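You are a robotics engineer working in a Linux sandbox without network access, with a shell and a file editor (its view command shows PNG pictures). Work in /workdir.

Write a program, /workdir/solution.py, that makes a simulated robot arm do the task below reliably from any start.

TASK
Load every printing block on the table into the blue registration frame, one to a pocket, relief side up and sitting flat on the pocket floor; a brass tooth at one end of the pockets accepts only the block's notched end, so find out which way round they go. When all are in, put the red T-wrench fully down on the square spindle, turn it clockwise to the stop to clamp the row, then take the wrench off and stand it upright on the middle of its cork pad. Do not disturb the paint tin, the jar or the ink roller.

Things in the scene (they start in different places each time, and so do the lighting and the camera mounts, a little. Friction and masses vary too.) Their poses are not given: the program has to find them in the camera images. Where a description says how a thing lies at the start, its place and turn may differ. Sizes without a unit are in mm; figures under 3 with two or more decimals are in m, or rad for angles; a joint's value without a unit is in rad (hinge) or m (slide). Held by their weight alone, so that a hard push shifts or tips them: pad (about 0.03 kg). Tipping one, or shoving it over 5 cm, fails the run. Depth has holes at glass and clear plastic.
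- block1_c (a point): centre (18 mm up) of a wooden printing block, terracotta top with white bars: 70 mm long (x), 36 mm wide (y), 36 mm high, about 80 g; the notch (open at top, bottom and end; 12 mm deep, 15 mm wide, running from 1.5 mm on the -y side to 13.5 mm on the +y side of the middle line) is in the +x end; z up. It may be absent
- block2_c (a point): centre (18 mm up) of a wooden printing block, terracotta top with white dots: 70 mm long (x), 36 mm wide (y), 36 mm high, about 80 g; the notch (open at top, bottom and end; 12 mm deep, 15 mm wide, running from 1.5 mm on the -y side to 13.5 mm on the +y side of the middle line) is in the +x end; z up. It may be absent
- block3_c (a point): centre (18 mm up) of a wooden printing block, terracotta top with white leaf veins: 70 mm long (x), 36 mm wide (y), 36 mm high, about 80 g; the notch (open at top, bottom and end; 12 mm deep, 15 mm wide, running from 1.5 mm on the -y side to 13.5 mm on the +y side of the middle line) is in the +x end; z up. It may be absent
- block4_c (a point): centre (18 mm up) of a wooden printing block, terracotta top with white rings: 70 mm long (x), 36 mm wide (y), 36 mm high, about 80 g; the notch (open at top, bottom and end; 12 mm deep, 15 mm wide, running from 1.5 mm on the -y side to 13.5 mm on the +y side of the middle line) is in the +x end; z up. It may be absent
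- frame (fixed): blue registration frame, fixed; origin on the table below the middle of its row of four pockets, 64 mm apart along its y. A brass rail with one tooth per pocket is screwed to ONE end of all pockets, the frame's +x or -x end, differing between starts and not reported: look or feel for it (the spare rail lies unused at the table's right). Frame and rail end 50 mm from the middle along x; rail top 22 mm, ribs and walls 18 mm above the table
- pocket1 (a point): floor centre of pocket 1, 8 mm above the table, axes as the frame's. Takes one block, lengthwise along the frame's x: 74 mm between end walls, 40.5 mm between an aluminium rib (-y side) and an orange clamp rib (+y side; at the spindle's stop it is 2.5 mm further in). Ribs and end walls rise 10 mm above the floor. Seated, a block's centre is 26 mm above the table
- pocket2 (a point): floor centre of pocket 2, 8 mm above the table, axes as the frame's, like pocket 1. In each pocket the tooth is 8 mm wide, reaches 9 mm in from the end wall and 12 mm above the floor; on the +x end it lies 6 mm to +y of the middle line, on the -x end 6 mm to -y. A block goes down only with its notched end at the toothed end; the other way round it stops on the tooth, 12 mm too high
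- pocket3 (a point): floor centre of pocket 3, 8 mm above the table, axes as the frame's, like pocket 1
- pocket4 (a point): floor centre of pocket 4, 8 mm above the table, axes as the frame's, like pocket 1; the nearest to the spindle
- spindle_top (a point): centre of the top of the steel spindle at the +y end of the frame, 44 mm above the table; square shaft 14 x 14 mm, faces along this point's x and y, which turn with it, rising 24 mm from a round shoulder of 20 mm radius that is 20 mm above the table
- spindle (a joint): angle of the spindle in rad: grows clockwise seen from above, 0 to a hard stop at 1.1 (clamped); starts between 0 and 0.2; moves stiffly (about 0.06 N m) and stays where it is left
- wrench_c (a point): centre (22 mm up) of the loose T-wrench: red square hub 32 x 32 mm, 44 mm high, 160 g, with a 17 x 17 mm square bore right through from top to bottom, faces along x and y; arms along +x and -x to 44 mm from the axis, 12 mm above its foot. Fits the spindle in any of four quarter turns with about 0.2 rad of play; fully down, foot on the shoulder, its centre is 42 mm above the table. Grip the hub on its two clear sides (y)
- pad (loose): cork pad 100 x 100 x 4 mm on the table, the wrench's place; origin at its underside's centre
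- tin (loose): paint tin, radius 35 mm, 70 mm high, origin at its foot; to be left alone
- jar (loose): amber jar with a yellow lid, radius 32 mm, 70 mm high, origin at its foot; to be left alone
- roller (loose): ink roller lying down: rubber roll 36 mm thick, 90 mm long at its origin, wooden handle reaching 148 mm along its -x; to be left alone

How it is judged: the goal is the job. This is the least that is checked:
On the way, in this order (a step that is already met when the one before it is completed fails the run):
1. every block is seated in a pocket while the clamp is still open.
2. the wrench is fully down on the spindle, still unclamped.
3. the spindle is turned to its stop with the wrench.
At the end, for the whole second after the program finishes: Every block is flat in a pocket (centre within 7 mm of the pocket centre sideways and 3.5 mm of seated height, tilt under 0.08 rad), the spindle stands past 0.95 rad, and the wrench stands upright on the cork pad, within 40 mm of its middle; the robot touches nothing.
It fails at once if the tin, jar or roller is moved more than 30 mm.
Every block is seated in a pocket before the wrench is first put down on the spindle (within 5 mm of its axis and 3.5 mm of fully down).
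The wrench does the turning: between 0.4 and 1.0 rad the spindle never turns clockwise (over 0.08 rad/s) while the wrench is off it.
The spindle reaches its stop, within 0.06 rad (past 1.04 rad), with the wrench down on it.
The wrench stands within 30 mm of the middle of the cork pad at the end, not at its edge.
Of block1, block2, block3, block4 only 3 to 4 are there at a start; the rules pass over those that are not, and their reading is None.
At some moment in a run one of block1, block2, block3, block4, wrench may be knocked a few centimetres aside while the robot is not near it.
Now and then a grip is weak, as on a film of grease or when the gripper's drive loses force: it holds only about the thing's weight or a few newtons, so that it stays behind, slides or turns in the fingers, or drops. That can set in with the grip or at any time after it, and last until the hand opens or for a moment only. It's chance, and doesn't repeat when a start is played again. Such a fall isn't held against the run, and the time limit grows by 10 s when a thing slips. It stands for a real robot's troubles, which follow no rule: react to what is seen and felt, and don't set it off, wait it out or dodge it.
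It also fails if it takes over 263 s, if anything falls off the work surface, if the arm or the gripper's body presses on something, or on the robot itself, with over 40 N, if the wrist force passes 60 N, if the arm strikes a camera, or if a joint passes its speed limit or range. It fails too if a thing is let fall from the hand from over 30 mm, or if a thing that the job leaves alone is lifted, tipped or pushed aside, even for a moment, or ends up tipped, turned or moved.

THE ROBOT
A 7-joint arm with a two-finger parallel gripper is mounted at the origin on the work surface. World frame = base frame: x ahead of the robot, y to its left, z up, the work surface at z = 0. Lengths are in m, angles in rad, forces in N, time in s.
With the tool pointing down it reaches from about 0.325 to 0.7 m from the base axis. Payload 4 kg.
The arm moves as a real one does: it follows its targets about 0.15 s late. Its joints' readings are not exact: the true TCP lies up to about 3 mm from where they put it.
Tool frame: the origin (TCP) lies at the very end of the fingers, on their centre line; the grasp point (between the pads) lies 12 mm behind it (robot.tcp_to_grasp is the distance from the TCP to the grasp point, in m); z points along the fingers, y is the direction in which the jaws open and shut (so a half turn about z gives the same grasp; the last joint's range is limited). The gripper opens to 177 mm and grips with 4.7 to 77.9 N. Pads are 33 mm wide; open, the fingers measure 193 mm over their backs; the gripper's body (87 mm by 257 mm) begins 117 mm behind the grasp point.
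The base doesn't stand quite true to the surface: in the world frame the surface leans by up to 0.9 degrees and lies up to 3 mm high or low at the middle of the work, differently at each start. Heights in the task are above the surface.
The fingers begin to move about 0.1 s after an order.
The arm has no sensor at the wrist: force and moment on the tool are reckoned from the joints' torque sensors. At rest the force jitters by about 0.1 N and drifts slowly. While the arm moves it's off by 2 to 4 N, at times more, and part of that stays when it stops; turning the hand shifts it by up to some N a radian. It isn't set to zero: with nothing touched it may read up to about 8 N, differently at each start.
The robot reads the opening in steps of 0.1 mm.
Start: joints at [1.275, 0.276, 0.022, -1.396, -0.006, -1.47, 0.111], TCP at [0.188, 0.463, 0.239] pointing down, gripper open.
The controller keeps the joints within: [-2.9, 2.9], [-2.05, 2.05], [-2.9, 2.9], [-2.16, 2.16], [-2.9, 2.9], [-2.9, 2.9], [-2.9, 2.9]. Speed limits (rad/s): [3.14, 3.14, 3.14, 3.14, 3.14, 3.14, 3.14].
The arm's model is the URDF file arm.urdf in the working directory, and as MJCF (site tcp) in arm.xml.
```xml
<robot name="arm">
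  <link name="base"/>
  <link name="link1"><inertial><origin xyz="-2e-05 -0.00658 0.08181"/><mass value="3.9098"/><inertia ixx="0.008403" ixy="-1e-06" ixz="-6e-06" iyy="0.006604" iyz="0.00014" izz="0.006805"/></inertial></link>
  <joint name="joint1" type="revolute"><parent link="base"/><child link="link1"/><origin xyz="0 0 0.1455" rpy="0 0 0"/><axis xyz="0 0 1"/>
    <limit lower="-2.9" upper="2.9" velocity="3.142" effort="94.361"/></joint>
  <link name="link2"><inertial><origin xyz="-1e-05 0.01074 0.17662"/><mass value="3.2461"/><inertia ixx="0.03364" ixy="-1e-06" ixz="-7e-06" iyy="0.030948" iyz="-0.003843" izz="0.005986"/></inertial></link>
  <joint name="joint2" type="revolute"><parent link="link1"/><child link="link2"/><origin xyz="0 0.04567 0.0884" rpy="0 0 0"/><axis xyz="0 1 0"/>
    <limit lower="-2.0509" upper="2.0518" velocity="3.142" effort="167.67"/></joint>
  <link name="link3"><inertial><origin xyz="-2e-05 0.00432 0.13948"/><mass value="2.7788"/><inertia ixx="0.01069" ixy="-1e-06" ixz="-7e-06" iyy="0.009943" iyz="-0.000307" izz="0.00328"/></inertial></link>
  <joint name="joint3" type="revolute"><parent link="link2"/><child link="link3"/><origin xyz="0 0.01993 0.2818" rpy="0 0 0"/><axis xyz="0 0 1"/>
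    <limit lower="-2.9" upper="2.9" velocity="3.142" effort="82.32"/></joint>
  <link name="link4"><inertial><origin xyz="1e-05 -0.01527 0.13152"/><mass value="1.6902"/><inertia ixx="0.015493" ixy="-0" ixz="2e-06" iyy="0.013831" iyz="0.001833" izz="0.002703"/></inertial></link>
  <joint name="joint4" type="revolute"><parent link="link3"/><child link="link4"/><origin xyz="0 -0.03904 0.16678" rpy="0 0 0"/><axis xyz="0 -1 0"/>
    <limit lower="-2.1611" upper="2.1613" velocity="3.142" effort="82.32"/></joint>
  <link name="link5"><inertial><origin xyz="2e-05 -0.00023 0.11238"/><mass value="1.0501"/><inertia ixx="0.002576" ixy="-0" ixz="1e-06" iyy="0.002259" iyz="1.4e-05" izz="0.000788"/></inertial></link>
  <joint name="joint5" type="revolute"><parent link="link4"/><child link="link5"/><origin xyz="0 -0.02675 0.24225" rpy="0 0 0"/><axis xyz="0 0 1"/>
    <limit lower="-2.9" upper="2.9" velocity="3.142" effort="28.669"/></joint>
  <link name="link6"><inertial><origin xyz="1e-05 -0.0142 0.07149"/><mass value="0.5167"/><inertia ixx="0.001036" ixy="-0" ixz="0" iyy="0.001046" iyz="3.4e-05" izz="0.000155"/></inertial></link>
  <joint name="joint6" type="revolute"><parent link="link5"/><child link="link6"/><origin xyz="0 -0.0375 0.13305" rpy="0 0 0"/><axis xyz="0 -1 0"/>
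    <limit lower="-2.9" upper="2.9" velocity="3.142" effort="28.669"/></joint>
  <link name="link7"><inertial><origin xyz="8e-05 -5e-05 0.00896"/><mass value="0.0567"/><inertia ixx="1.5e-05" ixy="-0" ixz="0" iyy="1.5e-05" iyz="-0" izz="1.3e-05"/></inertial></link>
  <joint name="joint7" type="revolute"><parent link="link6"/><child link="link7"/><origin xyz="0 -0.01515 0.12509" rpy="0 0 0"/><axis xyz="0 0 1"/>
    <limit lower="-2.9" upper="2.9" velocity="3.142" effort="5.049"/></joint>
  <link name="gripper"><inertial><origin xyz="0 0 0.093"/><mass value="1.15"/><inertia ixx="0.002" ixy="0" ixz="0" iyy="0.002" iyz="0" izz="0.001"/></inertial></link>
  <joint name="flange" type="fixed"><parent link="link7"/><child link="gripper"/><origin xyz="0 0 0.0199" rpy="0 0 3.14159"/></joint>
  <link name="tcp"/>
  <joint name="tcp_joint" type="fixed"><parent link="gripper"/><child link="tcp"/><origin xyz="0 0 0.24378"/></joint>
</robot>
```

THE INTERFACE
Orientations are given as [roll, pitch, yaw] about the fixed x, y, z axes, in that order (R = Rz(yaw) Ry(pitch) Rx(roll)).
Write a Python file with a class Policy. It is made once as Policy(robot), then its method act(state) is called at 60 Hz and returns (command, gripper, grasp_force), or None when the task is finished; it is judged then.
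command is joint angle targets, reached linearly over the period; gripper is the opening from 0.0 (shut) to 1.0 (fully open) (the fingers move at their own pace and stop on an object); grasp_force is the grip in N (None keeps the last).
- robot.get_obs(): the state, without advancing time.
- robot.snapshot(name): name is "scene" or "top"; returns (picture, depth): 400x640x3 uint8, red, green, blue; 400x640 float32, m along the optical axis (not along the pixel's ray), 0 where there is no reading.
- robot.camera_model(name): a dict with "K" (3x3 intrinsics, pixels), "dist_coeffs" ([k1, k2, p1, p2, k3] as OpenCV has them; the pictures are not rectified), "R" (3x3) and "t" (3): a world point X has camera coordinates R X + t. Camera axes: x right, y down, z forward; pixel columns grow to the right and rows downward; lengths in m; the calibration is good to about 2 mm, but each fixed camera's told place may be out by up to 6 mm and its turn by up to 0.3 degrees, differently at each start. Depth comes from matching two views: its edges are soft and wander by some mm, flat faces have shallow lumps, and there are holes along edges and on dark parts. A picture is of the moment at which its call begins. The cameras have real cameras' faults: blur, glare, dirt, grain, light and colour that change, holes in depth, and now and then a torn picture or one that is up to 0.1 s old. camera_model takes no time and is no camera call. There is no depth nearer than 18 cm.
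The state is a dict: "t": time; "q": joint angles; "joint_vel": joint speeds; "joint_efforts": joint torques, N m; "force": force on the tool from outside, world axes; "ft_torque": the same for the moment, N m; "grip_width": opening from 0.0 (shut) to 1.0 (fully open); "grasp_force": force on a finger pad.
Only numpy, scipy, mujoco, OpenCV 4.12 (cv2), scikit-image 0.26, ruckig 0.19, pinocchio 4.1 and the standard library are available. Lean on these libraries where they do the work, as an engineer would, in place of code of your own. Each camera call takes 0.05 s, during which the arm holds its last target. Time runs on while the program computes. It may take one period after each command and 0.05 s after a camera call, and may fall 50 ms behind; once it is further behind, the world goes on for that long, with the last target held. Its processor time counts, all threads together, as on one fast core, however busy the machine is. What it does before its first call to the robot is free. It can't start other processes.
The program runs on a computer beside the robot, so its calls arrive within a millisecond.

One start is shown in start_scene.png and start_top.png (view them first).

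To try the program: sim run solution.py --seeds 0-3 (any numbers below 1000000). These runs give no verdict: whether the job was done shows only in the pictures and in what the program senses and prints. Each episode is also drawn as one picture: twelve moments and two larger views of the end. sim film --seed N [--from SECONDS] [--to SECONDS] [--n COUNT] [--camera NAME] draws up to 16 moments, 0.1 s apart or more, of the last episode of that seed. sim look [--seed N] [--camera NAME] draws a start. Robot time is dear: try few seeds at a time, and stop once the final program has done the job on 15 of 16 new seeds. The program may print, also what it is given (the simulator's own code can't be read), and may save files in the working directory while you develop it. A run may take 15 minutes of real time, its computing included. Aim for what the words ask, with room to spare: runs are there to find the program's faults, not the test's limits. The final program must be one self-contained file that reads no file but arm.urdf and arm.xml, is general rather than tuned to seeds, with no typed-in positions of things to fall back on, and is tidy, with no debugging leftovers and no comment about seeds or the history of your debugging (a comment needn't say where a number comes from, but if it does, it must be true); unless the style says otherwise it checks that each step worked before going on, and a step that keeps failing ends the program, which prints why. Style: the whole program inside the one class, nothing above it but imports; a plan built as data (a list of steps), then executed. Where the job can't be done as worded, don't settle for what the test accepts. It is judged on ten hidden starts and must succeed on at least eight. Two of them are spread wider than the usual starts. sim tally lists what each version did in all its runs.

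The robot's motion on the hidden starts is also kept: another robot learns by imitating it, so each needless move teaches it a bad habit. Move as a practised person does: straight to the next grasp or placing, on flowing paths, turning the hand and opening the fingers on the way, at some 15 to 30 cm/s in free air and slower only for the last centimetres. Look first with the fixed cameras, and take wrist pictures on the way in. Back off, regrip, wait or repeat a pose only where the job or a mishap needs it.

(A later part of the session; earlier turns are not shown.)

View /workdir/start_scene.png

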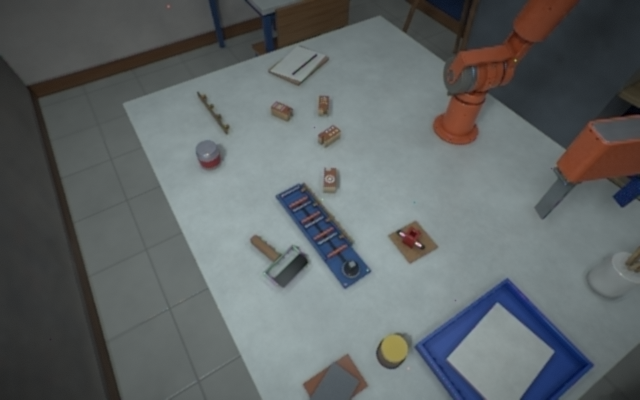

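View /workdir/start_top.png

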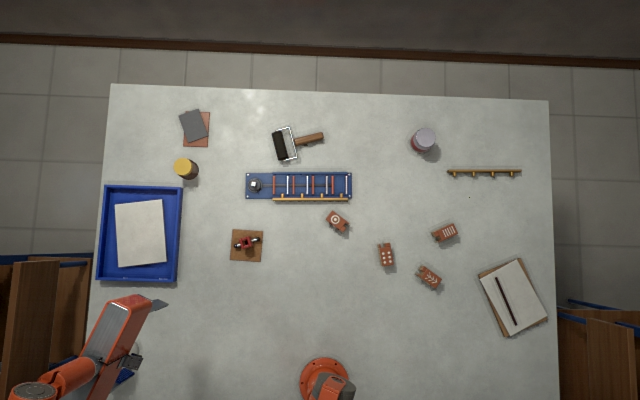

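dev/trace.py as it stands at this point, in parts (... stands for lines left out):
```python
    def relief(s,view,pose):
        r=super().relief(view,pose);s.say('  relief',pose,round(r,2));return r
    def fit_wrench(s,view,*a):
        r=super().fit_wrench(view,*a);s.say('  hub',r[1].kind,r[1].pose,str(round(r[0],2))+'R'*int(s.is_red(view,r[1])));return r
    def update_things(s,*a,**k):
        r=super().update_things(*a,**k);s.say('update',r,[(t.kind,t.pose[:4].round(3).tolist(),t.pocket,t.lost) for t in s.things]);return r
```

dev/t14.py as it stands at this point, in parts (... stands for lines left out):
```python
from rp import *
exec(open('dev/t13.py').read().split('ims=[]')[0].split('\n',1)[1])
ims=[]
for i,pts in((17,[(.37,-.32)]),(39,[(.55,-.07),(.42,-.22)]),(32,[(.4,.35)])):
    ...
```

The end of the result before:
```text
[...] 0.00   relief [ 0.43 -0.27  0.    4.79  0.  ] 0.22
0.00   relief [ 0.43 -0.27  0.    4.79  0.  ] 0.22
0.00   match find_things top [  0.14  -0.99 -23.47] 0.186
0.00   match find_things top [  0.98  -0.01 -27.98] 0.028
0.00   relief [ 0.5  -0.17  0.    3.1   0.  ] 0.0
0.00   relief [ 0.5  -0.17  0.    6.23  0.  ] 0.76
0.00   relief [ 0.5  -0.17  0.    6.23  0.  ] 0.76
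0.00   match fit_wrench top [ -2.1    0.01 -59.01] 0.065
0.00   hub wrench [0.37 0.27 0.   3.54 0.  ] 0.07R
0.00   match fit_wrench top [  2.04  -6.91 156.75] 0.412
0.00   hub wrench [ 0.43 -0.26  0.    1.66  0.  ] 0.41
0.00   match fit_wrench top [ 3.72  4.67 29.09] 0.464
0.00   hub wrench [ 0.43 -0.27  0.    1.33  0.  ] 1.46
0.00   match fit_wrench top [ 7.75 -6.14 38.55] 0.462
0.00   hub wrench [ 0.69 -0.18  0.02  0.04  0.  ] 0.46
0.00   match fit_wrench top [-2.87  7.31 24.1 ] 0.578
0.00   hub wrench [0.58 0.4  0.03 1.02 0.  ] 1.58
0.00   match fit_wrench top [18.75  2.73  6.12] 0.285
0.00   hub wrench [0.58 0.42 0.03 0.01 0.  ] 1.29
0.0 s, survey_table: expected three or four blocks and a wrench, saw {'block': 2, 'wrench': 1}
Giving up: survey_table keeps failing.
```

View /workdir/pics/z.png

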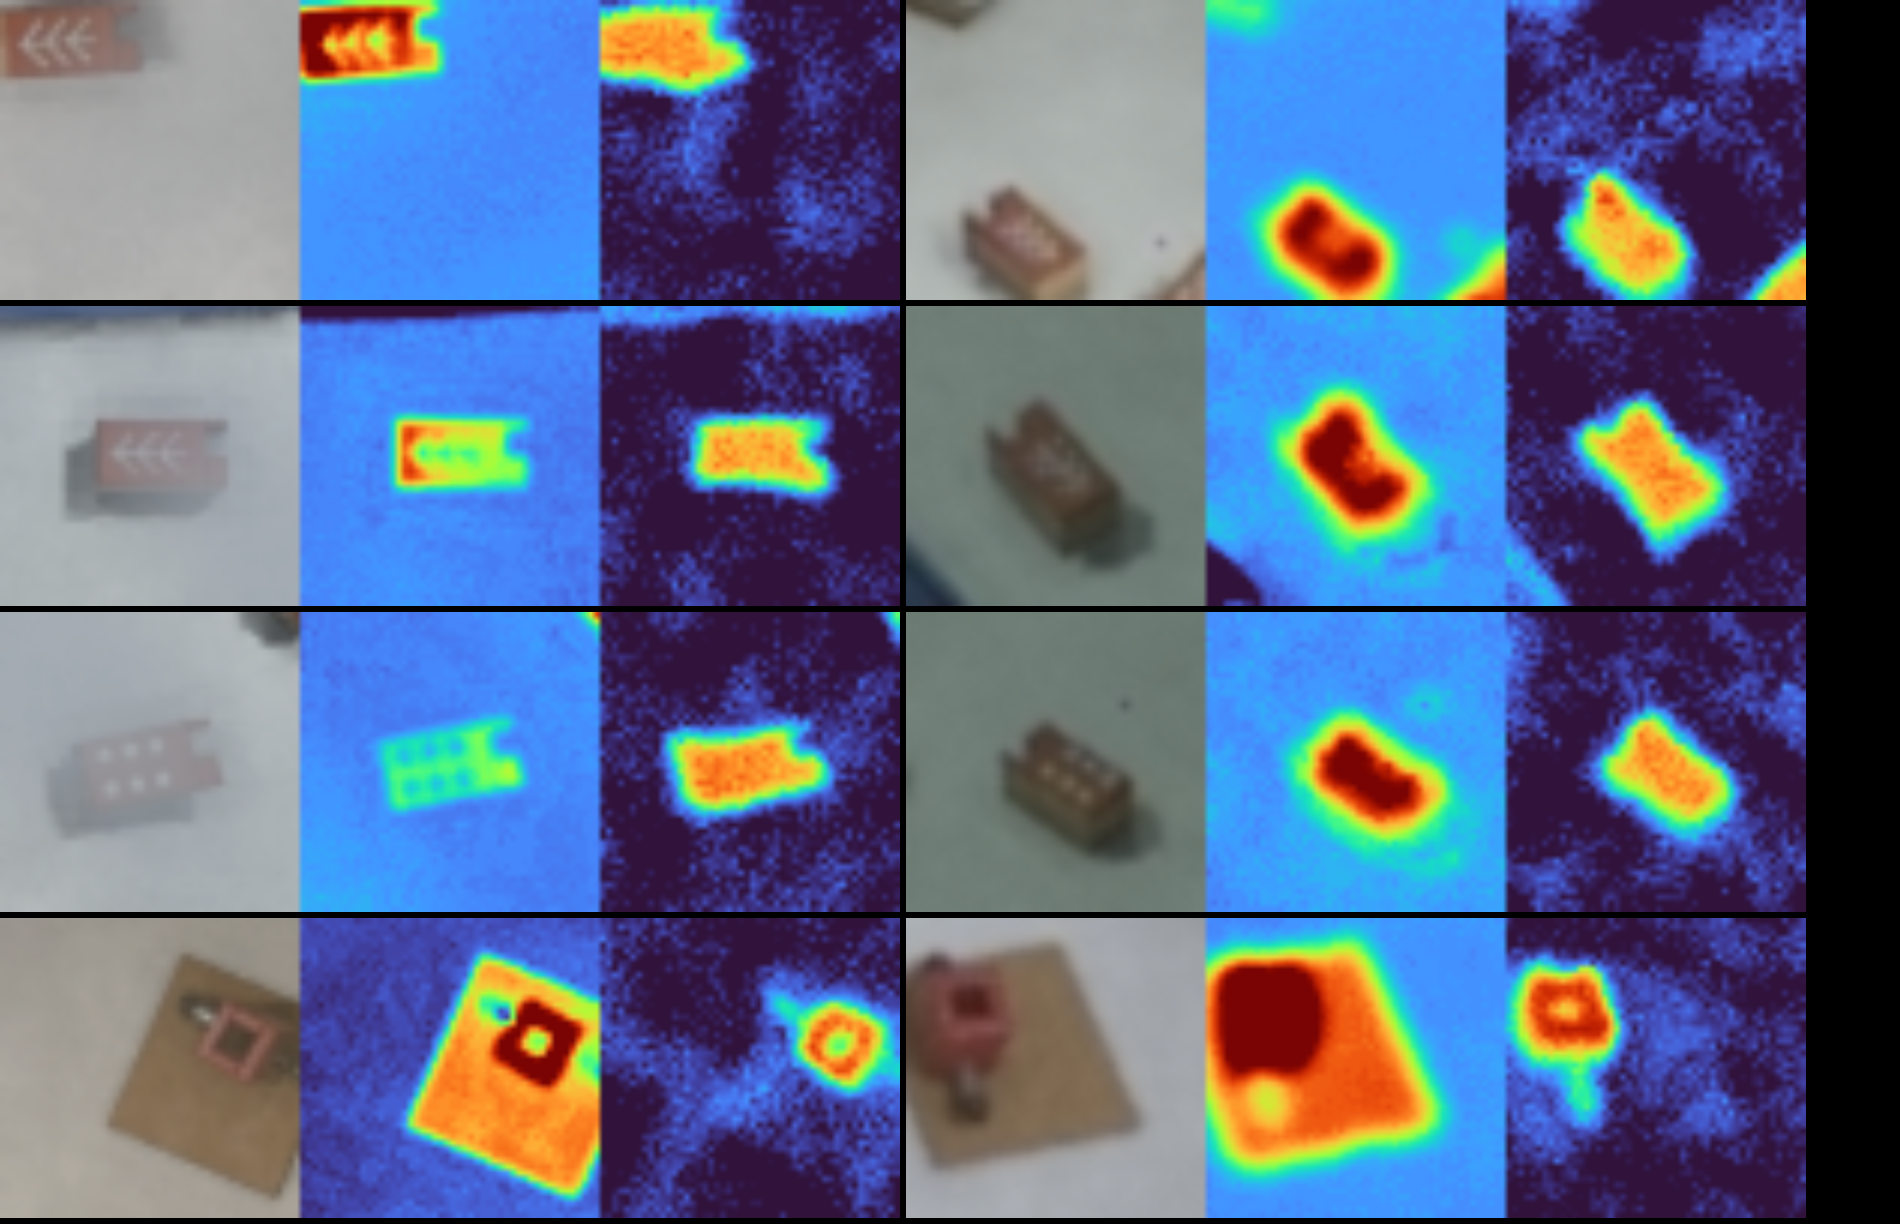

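```bash
cd /workdir/dev; python3 - <<'E'
from ed import *
fn('relief','''
    def relief(self, view, pose):
        """How clearly (0..1) a block's top shows a white pattern on terracotta, whatever the contrast."""
        along = np.arange(-30, -6, 2)
        ink = np.percentile(self.sample(view, pose, along, np.arange(-14, 15, 2), 36)[0][:, 1], 90)
        bright, red, _ = self.sample(view, pose, along[2:], np.arange(-10, 11, 2), 36)[0].T
        return max(ink - np.median(red[bright >= np.percentile(bright, 85)]), 0) / max(ink, 0.04)
''')
fn('find_things','''
    def find_things(self, view, aside, fallen=False):
        """The blocks and the wrench in the top view; on request also those that have fallen over.

        Depth proposes them. As dirt on a lens can wash out a colour, either view may confirm it.
        """
        _, height = self.chart(view, self.CHART_LEVEL)
        evidence = self.ramp(height, 0.018, 0.028) * (cv2.dilate(height, np.ones((5, 5))) < 0.1)
        things, blank = [], []
        for _, x, y, yaw in self.rectangles(evidence, 0.07, 0.036, 0.4):
            pose = self.from_chart(view, x, y, yaw, "block")
            if not (self.has_block_outline(view, pose) and self.is_apart(pose, things)
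                    and self.redness((view, aside), pose, 36, 0) > 0.05):
                continue
            fits = [self.measure(view, "block", self.offset(pose, yaw=turn)) for turn in (0, np.pi)]
            fit, misfit = min(fits, key=lambda fit: fit[1] - 0.1 * self.notch(view, fit[0]))
            if self.relief(view, fit) > 0.25 and misfit < 0.25:
                things.append(self.thing("block", fit))
                cell = (fit[:2] - self.MAP_CORNER) / self.MAP_CELL
                cv2.fillConvexPoly(evidence, np.int32(cv2.boxPoints((cell[::-1], (25, 42), -np.degrees(fit[3])))), 0)
            else:
                blank.append(pose)
        hubs = [self.fit_wrench(view, kind, x, y) for _, x, y, _ in self.rectangles(evidence, 0.032, 0.032, 0.35)
                if self.redness((view, aside), self.from_chart(view, x, y, 0, "wrench"), 44, 0.7) > 0.04
                for kind in ("wrench", "fallen wrench")[:1 + fallen]]
        things += [wrench for misfit, wrench in sorted(hubs, key=lambda hub: hub[0])[:1] if misfit < 0.35]
        tall = self.fixtures[self.fixtures[:, 2] > 0.025, :2]
        for pose in blank if fallen else ():
            if self.is_apart(pose, things) and np.all(np.linalg.norm(tall - pose[:2], axis=1) > 0.015):
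                things.append(self.thing("fallen block", self.measure(view, "fallen block", pose)[0]))
        return things

    def notch(self, view, pose):
        """How much less red (-1..1) a block's notch is than the wide prong beside it."""
        gap, prong = (self.sample(view, pose, (26, 28, 30), ys, 36)[0][:, 1].mean() for ys in ((3, 6, 9), (-12, -9, -6)))
        return (prong - gap) / (abs(prong) + abs(gap) + 0.02)
''')
fn('is_red','''
    def redness(self, views, pose, z, yellow_discount):
        """The redness round the middle of a thing's top, in the view that shows it best."""
        grid = np.arange(-12, 13, 4)
        return max(self.sample(view, pose, grid, grid, z)[0].mean(0) @ (0, 1, -yellow_discount) for view in views)
''')
rep('''return misfit + ((bore[1] < 0.7 * rim[1]) != (kind == "wrench"))''','''return misfit + 0.15 * ((bore[1] < 0.75 * rim[1]) != (kind == "wrench"))''')
fn('find_pad','''
    def find_pad(self, view, aside):
        (colour, height), (other_colour, other_height) = (self.chart(v, self.PAD_TOP) for v in (view, aside))
        warmth = np.maximum(colour[..., 1:].sum(2), other_colour[..., 1:].sum(2) * (other_height < 0.012) * 0.7)
        for _, x, y, yaw in self.rectangles(self.ramp(warmth, 0.08, 0.16) * (height < 0.055), 0.1, 0.1, 0.5):
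            return self.locate(view, self.shapes["pad"], np.array([x, y, 0, yaw, 0]))[0]
        raise self.Mishap("the cork pad is not to be seen")
''')
rep("self.spindle, self.pad = self.find_spindle(above, aside), self.find_pad(above)","self.spindle_yaw, self.pad = self.find_spindle_yaw(above, aside), self.find_pad(above, aside)")
rep("self.find_things(above)","self.find_things(above, aside)")
rep("        with suppress(","        aside = self.look(self.scene)\n        with suppress(")
rep('''                self.pad = self.find_pad(view)''','''                pad = self.find_pad(view, aside)
                self.pad = pad if np.linalg.norm((pad - self.pad)[:2]) < 0.06 else self.pad''')
rep("self.find_things(view, fallen)","self.find_things(view, aside, fallen)")
rep("self.face_up(thing)","self.face_up(aside, thing)");rep("def face_up(self, block)","def face_up(self, view, block)");rep("        view = self.look(self.scene, 2)\n","")
fn('find_spindle','''
    def find_spindle_yaw(self, *views):
        """The spindle's yaw against the frame. It shows poorly, so the middle of its start range counts too."""
        expected = self.offset(self.frame, y=self.SPINDLE_Y, yaw=-0.1)
        shoulder = self.shape(self.disc("?", 0, 0, 34, 20, 20, -3), self.disc("shoulder", 0, 0, 21, 20, 20, -2))
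        yaws = [self.locate(view, self.shapes["shaft"], expected, [self.placed(shoulder, *expected)])[0][3] for view in views]
        return -0.1 + 0.6 * np.clip(yaws - expected[3], -0.1, 0.1).mean()
''')
rep('''    def on_spindle(self''','''    @property
    def spindle(self):
        """The pose of the wrench when it has just gone fully down on the spindle."""
        return self.offset(self.frame, 0, self.SPINDLE_Y * (1 + self.errors[self.SCALE]), self.SHOULDER, self.spindle_yaw)

    def on_spindle(self''')
rep("SPINDLE_Y = 0.1803","SPINDLE_Y = 0.1802")
rep("for least in (0.05, 0.09, 0.15, 0.25)]","for least in (0.025, 0.05, 0.09, 0.15, 0.25)] + [cv2.blur(height, (5, 5)) > 0.005]")
save()
t=open('trace.py').read().replace("+'R'*int(s.is_red(view,r[1]))","")
t+='''    def redness(s,v,p,*a):
        r=super().redness(v,p,*a);s.say('  hubred' if a[1] else '  find_red',p[:3],round(r,2));return r
'''
open('trace.py','w').write(t)
E
cat > t15.py <<'E'
from rp import *
exec(open('dev/t13.py').read().split('ims=[]')[0].split('\n',1)[1])
import copy
def go(d):
    P=Policy(Rb(d));P.TRIES=0;return P if P.act(d['st']) else print('\n'.join(P.lines))
rng=np.random.default_rng(0);v,u=np.mgrid[:400,:640]
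for i in eval(sys.argv[1]):
    d=load(i);P=go(d)
    if not P:print(i,'FAIL');continue
    B=[b for b in P.things if b is not P.wrench];w=P.top.backdrop;out=[]
    for name,p in(('blk',B[i%3].pose),('wr',P.wrench.pose),('fr',P.offset(P.frame,y=rng.uniform(-.12,.2)))):
        c=P.project(P.top,p[:3])+rng.normal(0,8,2);a=.85*np.exp(-(((u-c[0])**2+(v-c[1])**2)/rng.uniform(20,40)**2)**1.5)[...,None];e=copy.deepcopy(d);tint=1+rng.normal(0,.02,3)
        e['top']['shots']=[(np.uint8(np.clip(s[0]*(1-a)+a*np.median(s[0][100:350,150:500],(0,1))*tint,0,255)),s[1]) for s in d['top']['shots']]
        Q=go(e)
        if not Q:out.append(name+' FAIL');continue
        if name=='fr':out.append(((Q.spindle-P.spindle)[:2]*1e3,Q.rail_end==P.rail_end));continue
        t=min(Q.things,key=lambda t:np.linalg.norm((t.pose-p)[:2]));out.append('%s %.1fmm %.2f%s'%(name,np.linalg.norm((t.pose-p)[:2])*1e3,P.wrap(t.pose[3]-p[3],np.pi*(1+(name=='blk'))),' COUNT'*(len(Q.things)!=len(P.things))+' PAD'*int(np.linalg.norm((Q.pad-P.pad)[:2])>.008)))
    print(i,np.array([P.relief(w,b.pose) for b in B]),'hub',[l.split()[-1] for l in P.lines if 'hub ' in l],max(float(l.split()[-1]) for l in P.lines if 'hubred' in l),*out)
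E
for k in 0 1 2 3; do OMP_NUM_THREADS=1 python3 t15.py "range($k*11,$k*11+11)" > o$k.txt 2>&1 & done; wait; cat o?.txt
```

```text
0 [0.41 0.67 0.57 0.6 ] hub ['0.09', '0.41', '0.74'] 0.21 blk 89.3mm -0.55 COUNT wr 0.1mm -0.00 (array([-0.78, -0.04]), True)
1 [0.63 0.52 0.55 0.34] hub ['0.04', '0.63', '0.59'] 0.12 blk 2.4mm 0.01 wr 0.2mm -0.00 (array([ 0.64, -0.03]), True)
2 [0.37 0.59 0.61] hub ['0.07', '0.4'] 0.22 blk 1.2mm -0.02 wr 1.0mm -0.02 (array([ 0.06, -0.09]), True)
3 [0.47 0.67 0.72 0.46] hub ['0.02', '0.45', '0.51'] 0.22 blk 5.4mm -0.00 wr 1.1mm 0.00 (array([0.45, 0.04]), True)
4 [0.59 0.51 0.71 0.74] hub ['0.04', '0.37', '0.56', '0.37'] 0.19 blk 1.0mm 0.02 wr 1.3mm -0.01 (array([ 0.45, -0.33]), True)
0.0 s, survey_table: expected three or four blocks and a wrench, saw {'block': 3}
Giving up: survey_table keeps failing.
0.00   match survey_table top [ 0.37 -0.89  0.76] 0.031
0.00   match register scene [ 3.16 -1.83] 0.03
0.00   match register scene [0.42 0.76 6.14] 0.047
0.00   match find_spindle_yaw top [-0.72 -1.05 18.49] 0.627
0.00   match find_spindle_yaw scene [  -1.07    0.57 -199.35] 0.566
0.00   match find_pad top [ 0.99 -0.51 10.98] 0.543
0.00   find_red [ 0.51 -0.3   0.  ] 0.25
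0.00   match find_things top [-0.62 -0.87  8.48] 0.152
0.00   match find_things top [-0.05 -0.47  6.76] 0.009
0.00   relief [ 0.51 -0.3   0.    5.75  0.  ] 0.46
0.00   find_red [ 0.62 -0.24  0.  ] 0.26
0.00   match find_things top [ 0.26  0.77 48.24] 0.016
0.00   match find_things top [ 1.16 -0.42 54.66] 0.178
0.00   relief [ 0.62 -0.24  0.    2.78  0.  ] 0.47
0.00   find_red [ 0.47 -0.08  0.  ] 0.24
0.00   match find_things top [   1.34    0.04 -101.22] 0.035
0.00   match find_things top [  1.83  -2.63 -99.91] 0.288
0.00   relief [ 0.47 -0.08  0.    1.72  0.  ] 0.53
0.00   find_red [ 0.73 -0.26  0.03] -0.02
0.00   find_red [0.81 0.05 0.  ] 0.04
0.00   hubred [0.47 0.38 0.  ] 0.16
0.00   match fit_wrench top [  4.17   1.29 -36.74] 0.476
0.00   hub wrench [0.47 0.38 0.   2.66 0.  ] 0.48
0.00   hubred [0.83 0.05 0.  ] 0.02
0.00   hubred [0.77 0.05 0.  ] 0.01
0.00   hubred [0.62 0.18 0.02] 0.09
0.00   match fit_wrench top [   2.72   -2.14 -202.82] 0.502
0.00   hub wrench [ 0.62  0.18  0.02 -0.2   0.  ] 0.65
0.00   hubred [0.64 0.4  0.03] -0.16
0.00   hubred [0.65 0.43 0.03] -0.21
0.00   hubred [ 0.71 -0.26  0.02] 0.04
0.00   match fit_wrench top [ 10.48  -1.94 133.56] 0.379
0.00   hub wrench [ 0.72 -0.26  0.02  0.13  0.  ] 0.38
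0.00   hubred [ 0.75 -0.27  0.02] 0.0
0.00   hubred [ 0.73 -0.3   0.03] 0.0
5 [0.46 0.47 0.53] hub ['0.07', '0.65', '0.38'] 0.16 blk 0.8mm -0.01 wr FAIL (array([-0.29, -0.05]), True)
6 [0.31 0.45 0.59 0.55] hub ['0.05', '0.78', '0.47'] 0.18 blk 2.9mm -0.01 wr 0.3mm -0.02 (array([-0.58, -0.19]), True)
7 [0.61 0.53 0.65 0.35] hub ['0.04', '0.49', '0.5'] 0.2 blk 0.9mm -0.00 wr 0.2mm -0.00 (array([ 0.42, -0.13]), True)
0.0 s, survey_table: expected three or four blocks and a wrench, saw {'block': 4}
Giving up: survey_table keeps failing.
0.00   match survey_table top [ 0.71  0.8  -3.43] 0.041
0.00   match register scene [4.21 0.52] 0.057
0.00   match register scene [0.34 0.91 3.2 ] 0.088
0.00   match find_spindle_yaw top [-0.46 -0.38 91.75] 0.674
0.00   match find_spindle_yaw scene [-0.82 -0.56 44.12] 0.56
0.00   match find_pad top [ 1.45 -1.2  52.95] 0.359
0.00   find_red [ 0.57 -0.43  0.  ] 0.21
0.00   match find_things top [  -0.16    1.41 -130.43] 0.05
0.00   match find_things top [   1.45    0.48 -129.17] 0.206
0.00   relief [ 0.57 -0.43  0.    2.6   0.  ] 0.63
0.00   find_red [ 0.36 -0.37  0.  ] 0.2
0.00   match find_things top [  0.74  -4.1  -17.15] 0.147
0.00   match find_things top [ -0.36  -4.18 -11.57] 0.028
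0.00   relief [ 0.36 -0.37  0.    3.52  0.  ] 0.37
0.00   find_red [ 0.46 -0.03  0.  ] 0.24
0.00   match find_things top [  2.04   1.32 -12.64] 0.036
0.00   match find_things top [0.96 0.66 2.95] 0.239
0.00   relief [ 0.47 -0.03  0.   -0.01  0.  ] 0.55
0.00   find_red [ 0.39 -0.25  0.  ] 0.24
0.00   match find_things top [ -0.33   1.42 -69.49] 0.041
0.00   match find_things top [ -0.28   0.74 -77.83] 0.236
0.00   relief [ 0.39 -0.25  0.    1.23  0.  ] 0.51
0.00   find_red [0.78 0.09 0.  ] 0.06
0.00   match find_things top [12.14  2.92 95.24] 0.518
0.00   match find_things top [11.22  3.21 81.13] 0.55
0.00   relief [0.8  0.09 0.   3.22 0.  ] 0.16
0.00   find_red [ 0.71 -0.22  0.03] 0.0
0.00   hubred [0.76 0.09 0.  ] 0.02
0.00   hubred [0.82 0.09 0.  ] 0.03
0.00   hubred [0.51 0.31 0.  ] 0.15
0.00   match fit_wrench top [ 2.22 -3.87 24.21] 0.396
0.00   hub wrench [0.51 0.31 0.   5.72 0.  ] 0.4
0.00   hubred [0.61 0.41 0.03] -0.18
0.00   hubred [0.62 0.44 0.03] -0.2
0.00   hubred [ 0.69 -0.22  0.02] 0.04
0.00   hubred [ 0.74 -0.25  0.03] 0.01
0.00   hubred [ 0.72 -0.21  0.02] 0.01
0.00   hubred [ 0.71 -0.26  0.03] 0.0
0.00   hubred [0.67 0.11 0.02] 0.07
0.00   match fit_wrench top [ 3.1   4.91 83.12] 0.538
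0.00   hub wrench [0.67 0.12 0.02 0.08 0.  ] 0.54
8 [0.62 0.37 0.55 0.51] hub ['0.03', '0.54'] 0.2 blk 0.1mm 0.00 wr FAIL (array([-0.48,  0.03]), True)
9 [0.76 0.81 0.55] hub ['0.05', '0.56', '0.71', '0.19'] 0.2 blk 0.6mm 0.01 wr 366.9mm -0.76 (array([-0.02,  0.01]), True)
10 [0.4  0.49 0.58 0.55] hub ['0.05', '0.19', '0.38', '0.69'] 0.17 blk 1.0mm 0.02 wr 291.0mm 0.60 (array([-0.47,  0.18]), True)
0.0 s, survey_table: expected three or four blocks and a wrench, saw {'block': 2, 'wrench': 1}
Giving up: survey_table keeps failing.
0.00   match survey_table top [1.31 1.15 2.68] 0.037
0.00   match register scene [ 4.39 -1.03] 0.022
0.00   match register scene [1.14 0.57 1.66] 0.035
0.00   match find_spindle_yaw top [-0.83 -1.2  41.5 ] 0.732
0.00   match find_spindle_yaw scene [ -0.48  -1.33 -82.61] 0.682
0.00   match find_pad top [ 0.06  0.15 22.1 ] 0.048
0.00   find_red [ 0.38 -0.45  0.  ] 0.15
0.00   match find_things top [  0.85  -0.71 136.75] 0.072
0.00   match find_things top [ -0.13  -0.98 121.97] 0.291
0.00   relief [ 0.38 -0.45  0.    2.48  0.  ] 0.87
0.00   find_red [ 0.55 -0.39  0.  ] 0.15
0.00   match find_things top [  2.27  -1.88 -69.35] 0.09
0.00   match find_things top [  2.51  -3.47 -56.99] 0.253
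0.00   relief [ 0.55 -0.39  0.    0.19  0.  ] 1.0
0.00   find_red [ 0.51 -0.24  0.  ] 0.2
0.00   match find_things top [ 1.25 -1.12 99.46] 0.26
0.00   match find_things top [ 1.12 -2.81 62.28] 0.649
0.00   relief [ 0.51 -0.25  0.    1.27  0.  ] 1.21
0.00   find_red [0.77 0.16 0.  ] 0.03
0.00   hubred [0.35 0.25 0.  ] 0.17
0.00   match fit_wrench top [ -0.72   3.18 -18.99] 0.051
0.00   hub wrench [0.35 0.25 0.   3.28 0.  ] 0.05
0.00   hubred [ 0.5  -0.26  0.  ] 0.1
0.00   match fit_wrench top [ 9.04  5.6  55.22] 0.739
0.00   hub wrench [ 0.51 -0.25  0.    4.06  0.  ] 0.74
0.00   hubred [0.75 0.15 0.  ] 0.05
0.00   match fit_wrench top [   9.3     1.4  -292.56] 0.658
0.00   hub wrench [0.76 0.15 0.   3.61 0.  ] 0.81
0.00   hubred [ 0.52 -0.23  0.  ] 0.11
0.00   match fit_wrench top [  9.59   3.98 -44.6 ] 0.424
0.00   hub wrench [ 0.53 -0.23  0.    3.86  0.  ] 0.57
0.00   hubred [0.79 0.17 0.  ] 0.03
0.00   hubred [0.63 0.39 0.03] -0.25
0.00   hubred [0.61 0.37 0.03] -0.22
0.00   hubred [0.52 0.24 0.02] 0.08
0.00   match fit_wrench top [-1.11  4.2  44.98] 0.676
0.00   hub wrench [0.52 0.24 0.02 0.04 0.  ] 0.83
0.00   hubred [ 0.72 -0.23  0.03] 0.02
0.00   hubred [ 0.68 -0.2   0.03] 0.02
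0.00   hubred [ 0.71 -0.2   0.03] 0.01
0.00   hubred [ 0.7  -0.24  0.02] 0.02
0.00   hubred [ 0.67 -0.22  0.02] 0.01
11 [0.87 0.99 0.97] hub ['0.05', '0.81', '0.83'] 0.17 blk FAIL wr 0.7mm 0.01 (array([-0.37, -0.07]), True)
12 [0.58 0.32 0.5 ] hub ['0.04', '0.55', '0.81', '0.87', '0.86', '0.71'] 0.23 blk 1.5mm -0.02 wr 0.9mm -0.03 (array([0.3 , 0.09]), True)
13 [0.56 0.46 0.33 0.57] hub ['0.08'] 0.18 blk 0.6mm -0.02 wr 0.4mm -0.00 (array([ 0.17, -0.1 ]), True)
0.0 s, survey_table: the frame does not match its drawing
Giving up: survey_table keeps failing.
0.00   match survey_table top [ 0.1  -2.11 -6.17] 0.61
14 [0.56 0.66 0.43 0.58] hub ['0.04', '0.65'] 0.16 blk 1.0mm 0.03 wr 1.1mm 0.01 fr FAIL
15 [0.61 0.37 0.47] hub ['0.04', '0.51', '0.41', '0.32'] 0.18 blk 0.3mm 0.01 wr 0.6mm 0.02 (array([-0.38, -0.5 ]), True)
0.0 s, survey_table: the cork pad is not to be seen
Giving up: survey_table keeps failing.
0.00   match survey_table top [-0.46  1.34 -5.16] 0.025
0.00   match register scene [ 1.99 10.57] 0.028
0.00   match register scene [ 0.76  0.52 -3.59] 0.047
0.00   match find_spindle_yaw top [-0.71 -0.69 -3.63] 0.685
0.00   match find_spindle_yaw scene [ 0.35 -0.74  4.24] 0.508
16 [0.54 0.47 0.34] hub ['0.04', '0.52', '0.47', '0.67'] 0.19 blk 1.8mm 0.00 wr FAIL (array([ 0.06, -0.16]), True)
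17 [0.59 0.39 0.54 0.61] hub ['0.07', '0.78'] 0.14 blk 5.7mm -0.03 wr 1.7mm 0.02 (array([-0.05, -0.08]), True)
18 [0.64 0.86 0.73 0.98] hub ['0.05', '0.92', '0.42'] 0.2 blk 3.5mm -0.01 wr 0.5mm -0.01 (array([-0.16, -0.04]), True)
0.0 s, survey_table: expected three or four blocks and a wrench, saw {'block': 4}
Giving up: survey_table keeps failing.
0.00   match survey_table top [ 0.47 -0.59 -3.7 ] 0.046
0.00   match register scene [-6.18 -4.42] 0.017
0.00   match register scene [-0.37  1.07 -3.64] 0.025
0.00   match find_spindle_yaw top [ 0.2  -1.11 94.08] 0.681
0.00   match find_spindle_yaw scene [-0.23 -0.36 16.58] 0.365
0.00   match find_pad top [-0.45 -1.27 26.02] 0.329
0.00   find_red [ 0.58 -0.31  0.  ] 0.21
0.00   match find_things top [ -2.89  -1.49 -17.04] 0.15
0.00   match find_things top [ -3.55  -2.53 -13.56] 0.017
0.00   relief [ 0.57 -0.31  0.    4.3   0.  ] 0.58
0.00   find_red [ 0.48 -0.28  0.  ] 0.19
0.00   match find_things top [-0.14 -0.02 10.42] 0.028
0.00   match find_things top [ 0.62 -0.72 -0.22] 0.172
0.00   relief [ 0.48 -0.28  0.    3.    0.  ] 0.5
0.00   find_red [ 0.44 -0.12  0.  ] 0.22
0.00   match find_things top [-1.84 -1.61 58.83] 0.261
0.00   match find_things top [-1.34 -2.16 66.25] 0.023
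0.00   relief [ 0.44 -0.12  0.    4.9   0.  ] 0.69
0.00   find_red [ 0.54 -0.03  0.  ] 0.16
0.00   match find_things top [  1.46  -0.15 -16.88] 0.254
0.00   match find_things top [ -0.93  -1.24 -24.52] 0.042
0.00   relief [ 0.54 -0.03  0.    3.77  0.  ] 0.78
0.00   find_red [0.81 0.11 0.  ] 0.03
0.00   find_red [ 0.73 -0.27  0.03] -0.04
0.00   hubred [0.42 0.18 0.  ] 0.16
0.00   match fit_wrench top [-0.47  0.42 62.61] 0.365
0.00   hub wrench [0.42 0.18 0.   0.26 0.  ] 0.36
0.00   hubred [0.78 0.11 0.  ] 0.02
0.00   hubred [0.83 0.11 0.  ] 0.02
0.00   hubred [0.59 0.44 0.02] -0.18
0.00   hubred [0.56 0.42 0.03] -0.17
0.00   hubred [0.59 0.4  0.03] -0.13
0.00   hubred [ 0.76 -0.29  0.03] -0.03
0.00   hubred [0.68 0.18 0.02] 0.05
0.00   match fit_wrench top [ 2.78  4.2  10.85] 0.611
0.00   hub wrench [0.68 0.18 0.02 0.01 0.  ] 0.61
0.00   hubred [ 0.72 -0.27  0.02] 0.03
0.00   hubred [ 0.73 -0.29  0.03] -0.02
19 [0.59 0.51 0.7  0.77] hub ['0.04', '0.61'] 0.17 blk 0.5mm -0.00 wr FAIL (array([-0.01, -0.  ]), True)
0.0 s, survey_table: expected three or four blocks and a wrench, saw {'block': 4}
Giving up: survey_table keeps failing.
0.00   match survey_table top [ 0.37 -0.65 -0.17] 0.024
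0.00   match register scene [1.11 0.36] 0.047
0.00   match register scene [-0.25  0.25 -2.91] 0.068
0.00   match find_spindle_yaw top [-0.8  -0.35 95.54] 0.762
0.00   match find_spindle_yaw scene [-1.45 -0.92 87.25] 0.588
0.00   match find_pad top [  0.07  -2.43 -31.66] 0.435
0.00   find_red [ 0.56 -0.11  0.  ] 0.25
0.00   match find_things top [0.4  1.11 0.62] 0.013
0.00   match find_things top [0.26 0.16 2.29] 0.193
0.00   relief [ 0.56 -0.11  0.    0.91  0.  ] 0.44
0.00   find_red [ 0.54 -0.4   0.  ] 0.18
0.00   match find_things top [  0.01  -2.91 -42.18] 0.184
0.00   match find_things top [ -1.95  -3.97 -38.94] 0.034
0.00   relief [ 0.54 -0.4   0.    3.88  0.  ] 0.62
0.00   find_red [ 0.45 -0.24  0.  ] 0.24
0.00   match find_things top [-3.12 -0.52 51.55] 0.156
0.00   match find_things top [-2.3   0.22 45.63] 0.024
0.00   relief [ 0.45 -0.24  0.    6.05  0.  ] 0.33
0.00   find_red [0.78 0.17 0.  ] -0.01
0.00   find_red [ 0.45 -0.43  0.  ] 0.25
0.00   match find_things top [-1.1   0.8  29.69] 0.032
0.00   match find_things top [-0.88 -0.24 29.15] 0.253
0.00   relief [ 0.45 -0.43  0.    1.72  0.  ] 0.54
0.00   hubred [0.43 0.16 0.  ] 0.08
0.00   match fit_wrench top [  0.67  -1.81 -53.48] 0.371
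0.00   hub wrench [0.43 0.16 0.   5.85 0.  ] 0.37
0.00   hubred [0.8  0.17 0.  ] 0.01
0.00   hubred [0.76 0.16 0.  ] 0.01
0.00   hubred [0.58 0.23 0.02] 0.08
0.00   match fit_wrench top [   1.32    1.78 -171.77] 0.596
0.00   hub wrench [ 0.58  0.24  0.02 -0.17  0.  ] 0.75
0.00   hubred [0.56 0.4  0.03] -0.15
0.00   hubred [0.56 0.43 0.03] -0.17
0.00   hubred [ 0.73 -0.23  0.03] 0.02
0.00   hubred [ 0.69 -0.2   0.02] 0.04
0.00   hubred [ 0.7  -0.23  0.03] 0.02
20 [0.44 0.63 0.33 0.54] hub ['0.05', '0.71'] 0.23 blk 0.2mm -0.00 wr FAIL (array([ 0.36, -0.02]), True)
21 [0.6  0.39 0.67] hub ['0.03', '0.62'] 0.19 blk 0.3mm 0.01 wr 0.3mm -0.00 (array([-0.38,  0.22]), True)
22 [0.72 0.57 0.59 0.38] hub ['0.05', '0.77', '0.9'] 0.22 blk 2.4mm 0.01 wr 0.8mm 0.01 (array([-0.18, -0.14]), True)
23 [0.54 0.73 0.58 0.39] hub ['0.03', '0.71', '0.7', '0.92', '0.47', '0.58', '0.66'] 0.19 blk 3.4mm -0.00 wr 0.2mm 0.02 (array([ 0.06, -0.  ]), True)
24 [0.74 0.68 0.61] hub ['0.04', '0.43', '0.5'] 0.21 blk 1.8mm 3.13 wr 0.1mm 0.01 (array([-0.01, -0.02]), True)
25 [0.66 0.59 0.41] hub ['0.03', '0.58'] 0.16 blk 1.6mm 0.02 wr 1.3mm 0.02 (array([ 0.16, -0.13]), True)
26 [0.55 0.63 0.54] hub ['0.06'] 0.15 blk 0.9mm 0.00 wr 0.2mm -0.00 (array([0.24, 0.29]), True)
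27 [0.45 0.39 0.62] hub ['0.04', '0.45', '0.8', '0.67', '0.8'] 0.2 blk 1.4mm 0.00 wr 0.3mm 0.01 (array([ 0.17, -0.07]), True)
28 [0.48 0.6  0.3 ] hub ['0.06', '0.53', '0.71', '0.51', '0.67', '0.48'] 0.18 blk 1.1mm -0.02 wr 1.5mm 0.00 (array([ 0.3 , -0.33]), True)
29 [0.44 0.58 0.68 0.68] hub ['0.03', '0.44'] 0.18 blk 1.6mm -0.01 wr 0.3mm 0.01 (array([0.36, 0.05]), True)
30 [0.39 0.58 0.53] hub ['0.05', '0.54', '0.84', '0.73'] 0.19 blk 0.2mm -0.00 wr 2.7mm -0.01 (array([-0.15, -0.07]), True)
31 [0.63 0.58 0.49] hub ['0.05', '0.67', '0.41'] 0.22 blk 0.5mm -0.00 wr 3.4mm 0.01 (array([1.27, 0.03]), True)
32 [0.57 0.36 0.66] hub ['0.02', '0.41', '0.99', '0.67', '0.93', '0.77'] 0.16 blk 0.4mm 0.02 wr 1.0mm 0.01 (array([0.15, 0.24]), True)
33 [0.58 0.68 0.39 0.51] hub ['0.03', '0.96', '0.78', '0.83', '0.71', '0.44'] 0.23 blk 3.8mm 0.01 wr 0.2mm -0.00 (array([-0.43, -0.09]), True)
34 [0.57 0.65 0.49] hub ['0.03', '0.49', '1.02', '1.0', '0.46', '0.48'] 0.2 blk 1.9mm 0.01 wr 0.3mm 0.00 (array([-0.08, -0.08]), True)
35 [0.4  0.48 0.61] hub ['0.04', '0.64', '0.45'] 0.15 blk 1.6mm -0.01 wr 1.7mm -0.01 (array([-0.52, -0.07]), True)
0.0 s, survey_table: expected three or four blocks and a wrench, saw {'block': 2, 'wrench': 1}
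Giving up: survey_table keeps failing.
0.00   match survey_table top [ -1.43   0.48 -23.92] 0.033
0.00   match register scene [-2.94  5.15] 0.011
0.00   match register scene [-0.37  0.24 -5.71] 0.014
0.00   match find_spindle_yaw top [  0.22   0.31 -93.2 ] 0.745
0.00   match find_spindle_yaw scene [  1.1    0.59 -77.61] 0.411
0.00   match find_pad top [-1.76 -0.01 -0.15] 0.051
0.00   find_red [ 0.41 -0.38  0.  ] 0.19
0.00   match find_things top [ -4.02  -7.28 -89.46] 0.257
0.00   match find_things top [ -2.1   -3.58 -57.38] 0.409
0.00   relief [ 0.41 -0.39  0.    0.43  0.  ] 0.73
0.00   find_red [0.48 0.04 0.  ] 0.16
0.00   match find_things top [-0.63 -2.13  9.91] 0.265
0.00   match find_things top [-2.27 -3.13  1.57] 0.033
0.00   relief [0.48 0.04 0.   4.05 0.  ] 0.66
0.00   find_red [ 0.55 -0.4   0.  ] 0.19
0.00   match find_things top [   1.49   -2.79 -109.45] 0.167
0.00   match find_things top [   1.27   -3.32 -103.86] 0.015
0.00   relief [ 0.55 -0.4   0.    4.08  0.  ] 0.52
0.00   find_red [0.81 0.09 0.  ] -0.01
0.00   hubred [0.37 0.28 0.  ] 0.21
0.00   match fit_wrench top [-0.69  2.75 10.7 ] 0.047
0.00   hub wrench [0.37 0.28 0.   1.01 0.  ] 0.05
0.00   hubred [ 0.4  -0.39  0.  ] 0.06
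0.00   match fit_wrench top [-2.94 -7.64  2.46] 0.427
0.00   hub wrench [ 0.39 -0.4   0.    0.4   0.  ] 0.58
0.00   hubred [ 0.43 -0.37  0.  ] 0.09
0.00   match fit_wrench top [  -8.87  -12.55 -169.76] 0.86
0.00   hub wrench [ 0.42 -0.39  0.    4.03  0.  ] 1.01
0.00   hubred [0.78 0.09 0.  ] 0.01
0.00   hubred [0.84 0.09 0.  ] 0.0
0.00   hubred [0.67 0.21 0.02] 0.07
0.00   match fit_wrench top [ 2.12  0.2  48.95] 0.628
0.00   hub wrench [0.67 0.21 0.02 3.55 0.  ] 0.63
0.00   hubred [0.57 0.42 0.03] -0.24
0.00   hubred [0.56 0.39 0.03] -0.21
0.00   hubred [ 0.79 -0.26  0.03] 0.03
0.00   hubred [ 0.76 -0.27  0.03] 0.03
0.00   hubred [ 0.74 -0.24  0.02] 0.04
36 [0.59 0.68 0.54] hub ['0.05', '0.63'] 0.21 blk FAIL wr 0.9mm 0.01 (array([ 0.64, -0.25]), True)
37 [0.67 0.45 0.44 0.79] hub ['0.03', '0.72', '0.28', '0.4', '0.91'] 0.19 blk 0.6mm -0.01 wr 1.7mm -0.00 (array([ 0.27, -0.07]), True)
0.0 s, survey_table: expected three or four blocks and a wrench, saw {'block': 4}
Giving up: survey_table keeps failing.
0.00   match survey_table top [ 0.62 -0.9  -3.63] 0.055
0.00   match register scene [-7.85 -9.01] 0.051
0.00   match register scene [-0.19 -2.36 -2.52] 0.041
0.00   match find_spindle_yaw top [-0.29 -0.97 33.28] 0.653
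0.00   match find_spindle_yaw scene [ 1.33  0.1  59.19] 0.54
0.00   match find_pad top [-1.45 -3.33 -5.67] 0.382
0.00   find_red [ 0.48 -0.43  0.  ] 0.22
0.00   match find_things top [  2.64  -0.31 -31.61] 0.027
0.00   match find_things top [  2.5   -0.88 -28.8 ] 0.169
0.00   relief [ 0.48 -0.43  0.    2.31  0.  ] 0.64
0.00   find_red [ 0.58 -0.37  0.  ] 0.18
0.00   match find_things top [ 1.21 -0.94 67.4 ] 0.038
0.00   match find_things top [ 1.23 -1.81 78.25] 0.146
0.00   relief [ 0.58 -0.37  0.    1.11  0.  ] 0.46
0.00   find_red [0.82 0.13 0.  ] 0.03
0.00   find_red [ 0.46 -0.04  0.  ] 0.21
0.00   match find_things top [ -4.29   1.58 213.15] 0.271
0.00   match find_things top [ -3.69   0.25 217.33] 0.023
0.00   relief [ 0.45 -0.04  0.    5.05  0.  ] 0.59
0.00   find_red [ 0.5 -0.2  0. ] 0.19
0.00   match find_things top [  1.56  -0.66 -10.62] 0.048
0.00   match find_things top [ 2.05 -2.17 -5.06] 0.328
0.00   relief [ 0.5  -0.2   0.    1.94  0.  ] 0.74
0.00   find_red [ 0.76 -0.28  0.03] -0.02
0.00   hubred [0.37 0.34 0.  ] 0.13
0.00   match fit_wrench top [   2.4     2.89 -108.08] 0.384
0.00   hub wrench [0.37 0.34 0.   5.39 0.  ] 0.38
0.00   hubred [0.84 0.13 0.  ] 0.02
0.00   hubred [0.79 0.12 0.  ] 0.03
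0.00   hubred [0.53 0.41 0.03] -0.14
0.00   hubred [0.55 0.43 0.03] -0.2
0.00   hubred [0.57 0.4  0.03] -0.18
0.00   hubred [ 0.76 -0.26  0.02] 0.03
0.00   hubred [0.63 0.14 0.02] 0.09
0.00   match fit_wrench top [ 1.15  7.09 48.66] 0.559
0.00   hub wrench [0.63 0.15 0.02 0.05 0.  ] 0.56
0.00   hubred [ 0.74 -0.28  0.02] 0.03
0.00   hubred [ 0.77 -0.31  0.03] 0.06
0.00   match fit_wrench top [ 10.86   3.99 103.41] 0.541
0.00   hub wrench [ 0.78 -0.3   0.03  5.9   0.  ] 0.54
38 [0.64 0.46 0.59 0.74] hub ['0.04', '0.56', '0.54'] 0.16 blk 0.9mm 0.02 wr FAIL (array([-0.03, -0.08]), True)
0.0 s, survey_table: the frame does not match its drawing
Giving up: survey_table keeps failing.
0.00   match survey_table top [ 1.24 -2.11  4.03] 0.592
39 [0.6  0.63 0.38 0.6 ] hub ['0.05', '0.8', '0.79', '0.7'] 0.21 blk 133.3mm 2.07 COUNT wr 2.2mm 0.01 fr FAIL
40 [0.55 0.67 0.59 0.34] hub ['0.05', '0.72', '0.18', '0.42'] 0.17 blk 0.9mm 0.01 wr 0.1mm 0.00 (array([-0.13,  0.06]), True)
41 [0.44 0.53 0.5 ] hub ['0.03', '0.84', '0.66', '0.68', '0.98'] 0.22 blk 0.3mm 0.01 wr 0.8mm 0.03 (array([-0.06, -0.2 ]), True)
0.0 s, survey_table: expected three or four blocks and a wrench, saw {'block': 3}
Giving up: survey_table keeps failing.
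0.00   match survey_table top [ -1.19  -0.27 -12.47] 0.041
0.00   match register scene [-1.58 -1.93] 0.031
0.00   match register scene [ 0.12 -0.21 -1.02] 0.047
0.00   match find_spindle_yaw top [ -0.43   0.2  -76.6 ] 0.712
0.00   match find_spindle_yaw scene [ 1.06 -0.54 40.42] 0.654
0.00   match find_pad top [ -0.97  -1.97 -27.53] 0.37
0.00   find_red [ 0.45 -0.38  0.  ] 0.26
0.00   match find_things top [  0.66  -2.11 -51.41] 0.014
0.00   match find_things top [  0.38  -2.65 -50.13] 0.154
0.00   relief [ 0.45 -0.39  0.    0.47  0.  ] 0.57
0.00   find_red [ 0.6  -0.38  0.  ] 0.3
0.00   match find_things top [   1.65   -2.99 -112.5 ] 0.016
0.00   match find_things top [   1.88   -3.84 -111.93] 0.202
0.00   relief [ 0.6  -0.38  0.    2.49  0.  ] 0.44
0.00   find_red [ 0.5  -0.05  0.  ] 0.23
0.00   match find_things top [ 1.8  -1.   64.49] 0.244
0.00   match find_things top [ 0.83 -0.97 66.46] 0.01
0.00   relief [ 0.5  -0.06  0.    4.77  0.  ] 0.3
0.00   find_red [0.77 0.1  0.  ] 0.05
0.00   hubred [0.47 0.27 0.  ] 0.18
0.00   match fit_wrench top [ 2.39  3.67 54.78] 0.381
0.00   hub wrench [0.47 0.27 0.   5.75 0.  ] 0.38
0.00   hubred [0.75 0.1  0.  ] 0.03
0.00   hubred [0.8  0.11 0.  ] 0.02
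0.00   hubred [0.61 0.16 0.02] 0.08
0.00   match fit_wrench top [   1.83    0.03 -150.3 ] 0.59
0.00   hub wrench [ 0.61  0.16  0.02 -0.15  0.  ] 0.59
0.00   hubred [0.77 0.1  0.  ] 0.02
0.00   hubred [ 0.76 -0.29  0.03] 0.09
0.00   match fit_wrench top [  -3.55    5.59 -226.78] 0.444
0.00   hub wrench [ 0.75 -0.29  0.03  5.07  0.  ] 0.44
0.00   hubred [0.61 0.4  0.03] -0.14
0.00   hubred [0.63 0.42 0.03] -0.18
0.00   hubred [ 0.71 -0.26  0.02] 0.04
0.00   match fit_wrench top [  -4.1     1.01 -103.26] 0.771
0.00   hub wrench [ 0.71 -0.26  0.02 -0.1   0.  ] 0.92
0.00   hubred [ 0.74 -0.25  0.03] 0.05
0.00   match fit_wrench top [  -6.94  -15.04 -227.92] 0.436
0.00   hub wrench [ 0.73 -0.26  0.03  0.67  0.  ] 0.44
0.00   hubred [ 0.73 -0.29  0.03] 0.08
0.00   match fit_wrench top [ 17.59   0.75 232.93] 0.573
0.00   hub wrench [ 0.75 -0.29  0.03  2.73  0.  ] 0.72
42 [0.57 0.44 0.31] hub ['0.03', '0.59', '0.44', '0.92', '0.44', '0.73'] 0.19 blk 0.5mm -0.00 wr FAIL (array([ 0.11, -0.29]), True)
43 [0.38 0.52 0.56] hub ['0.04', '0.66', '0.45'] 0.17 blk 4.9mm 0.03 wr 0.3mm -0.00 (array([0.1 , 0.25]), True)
```

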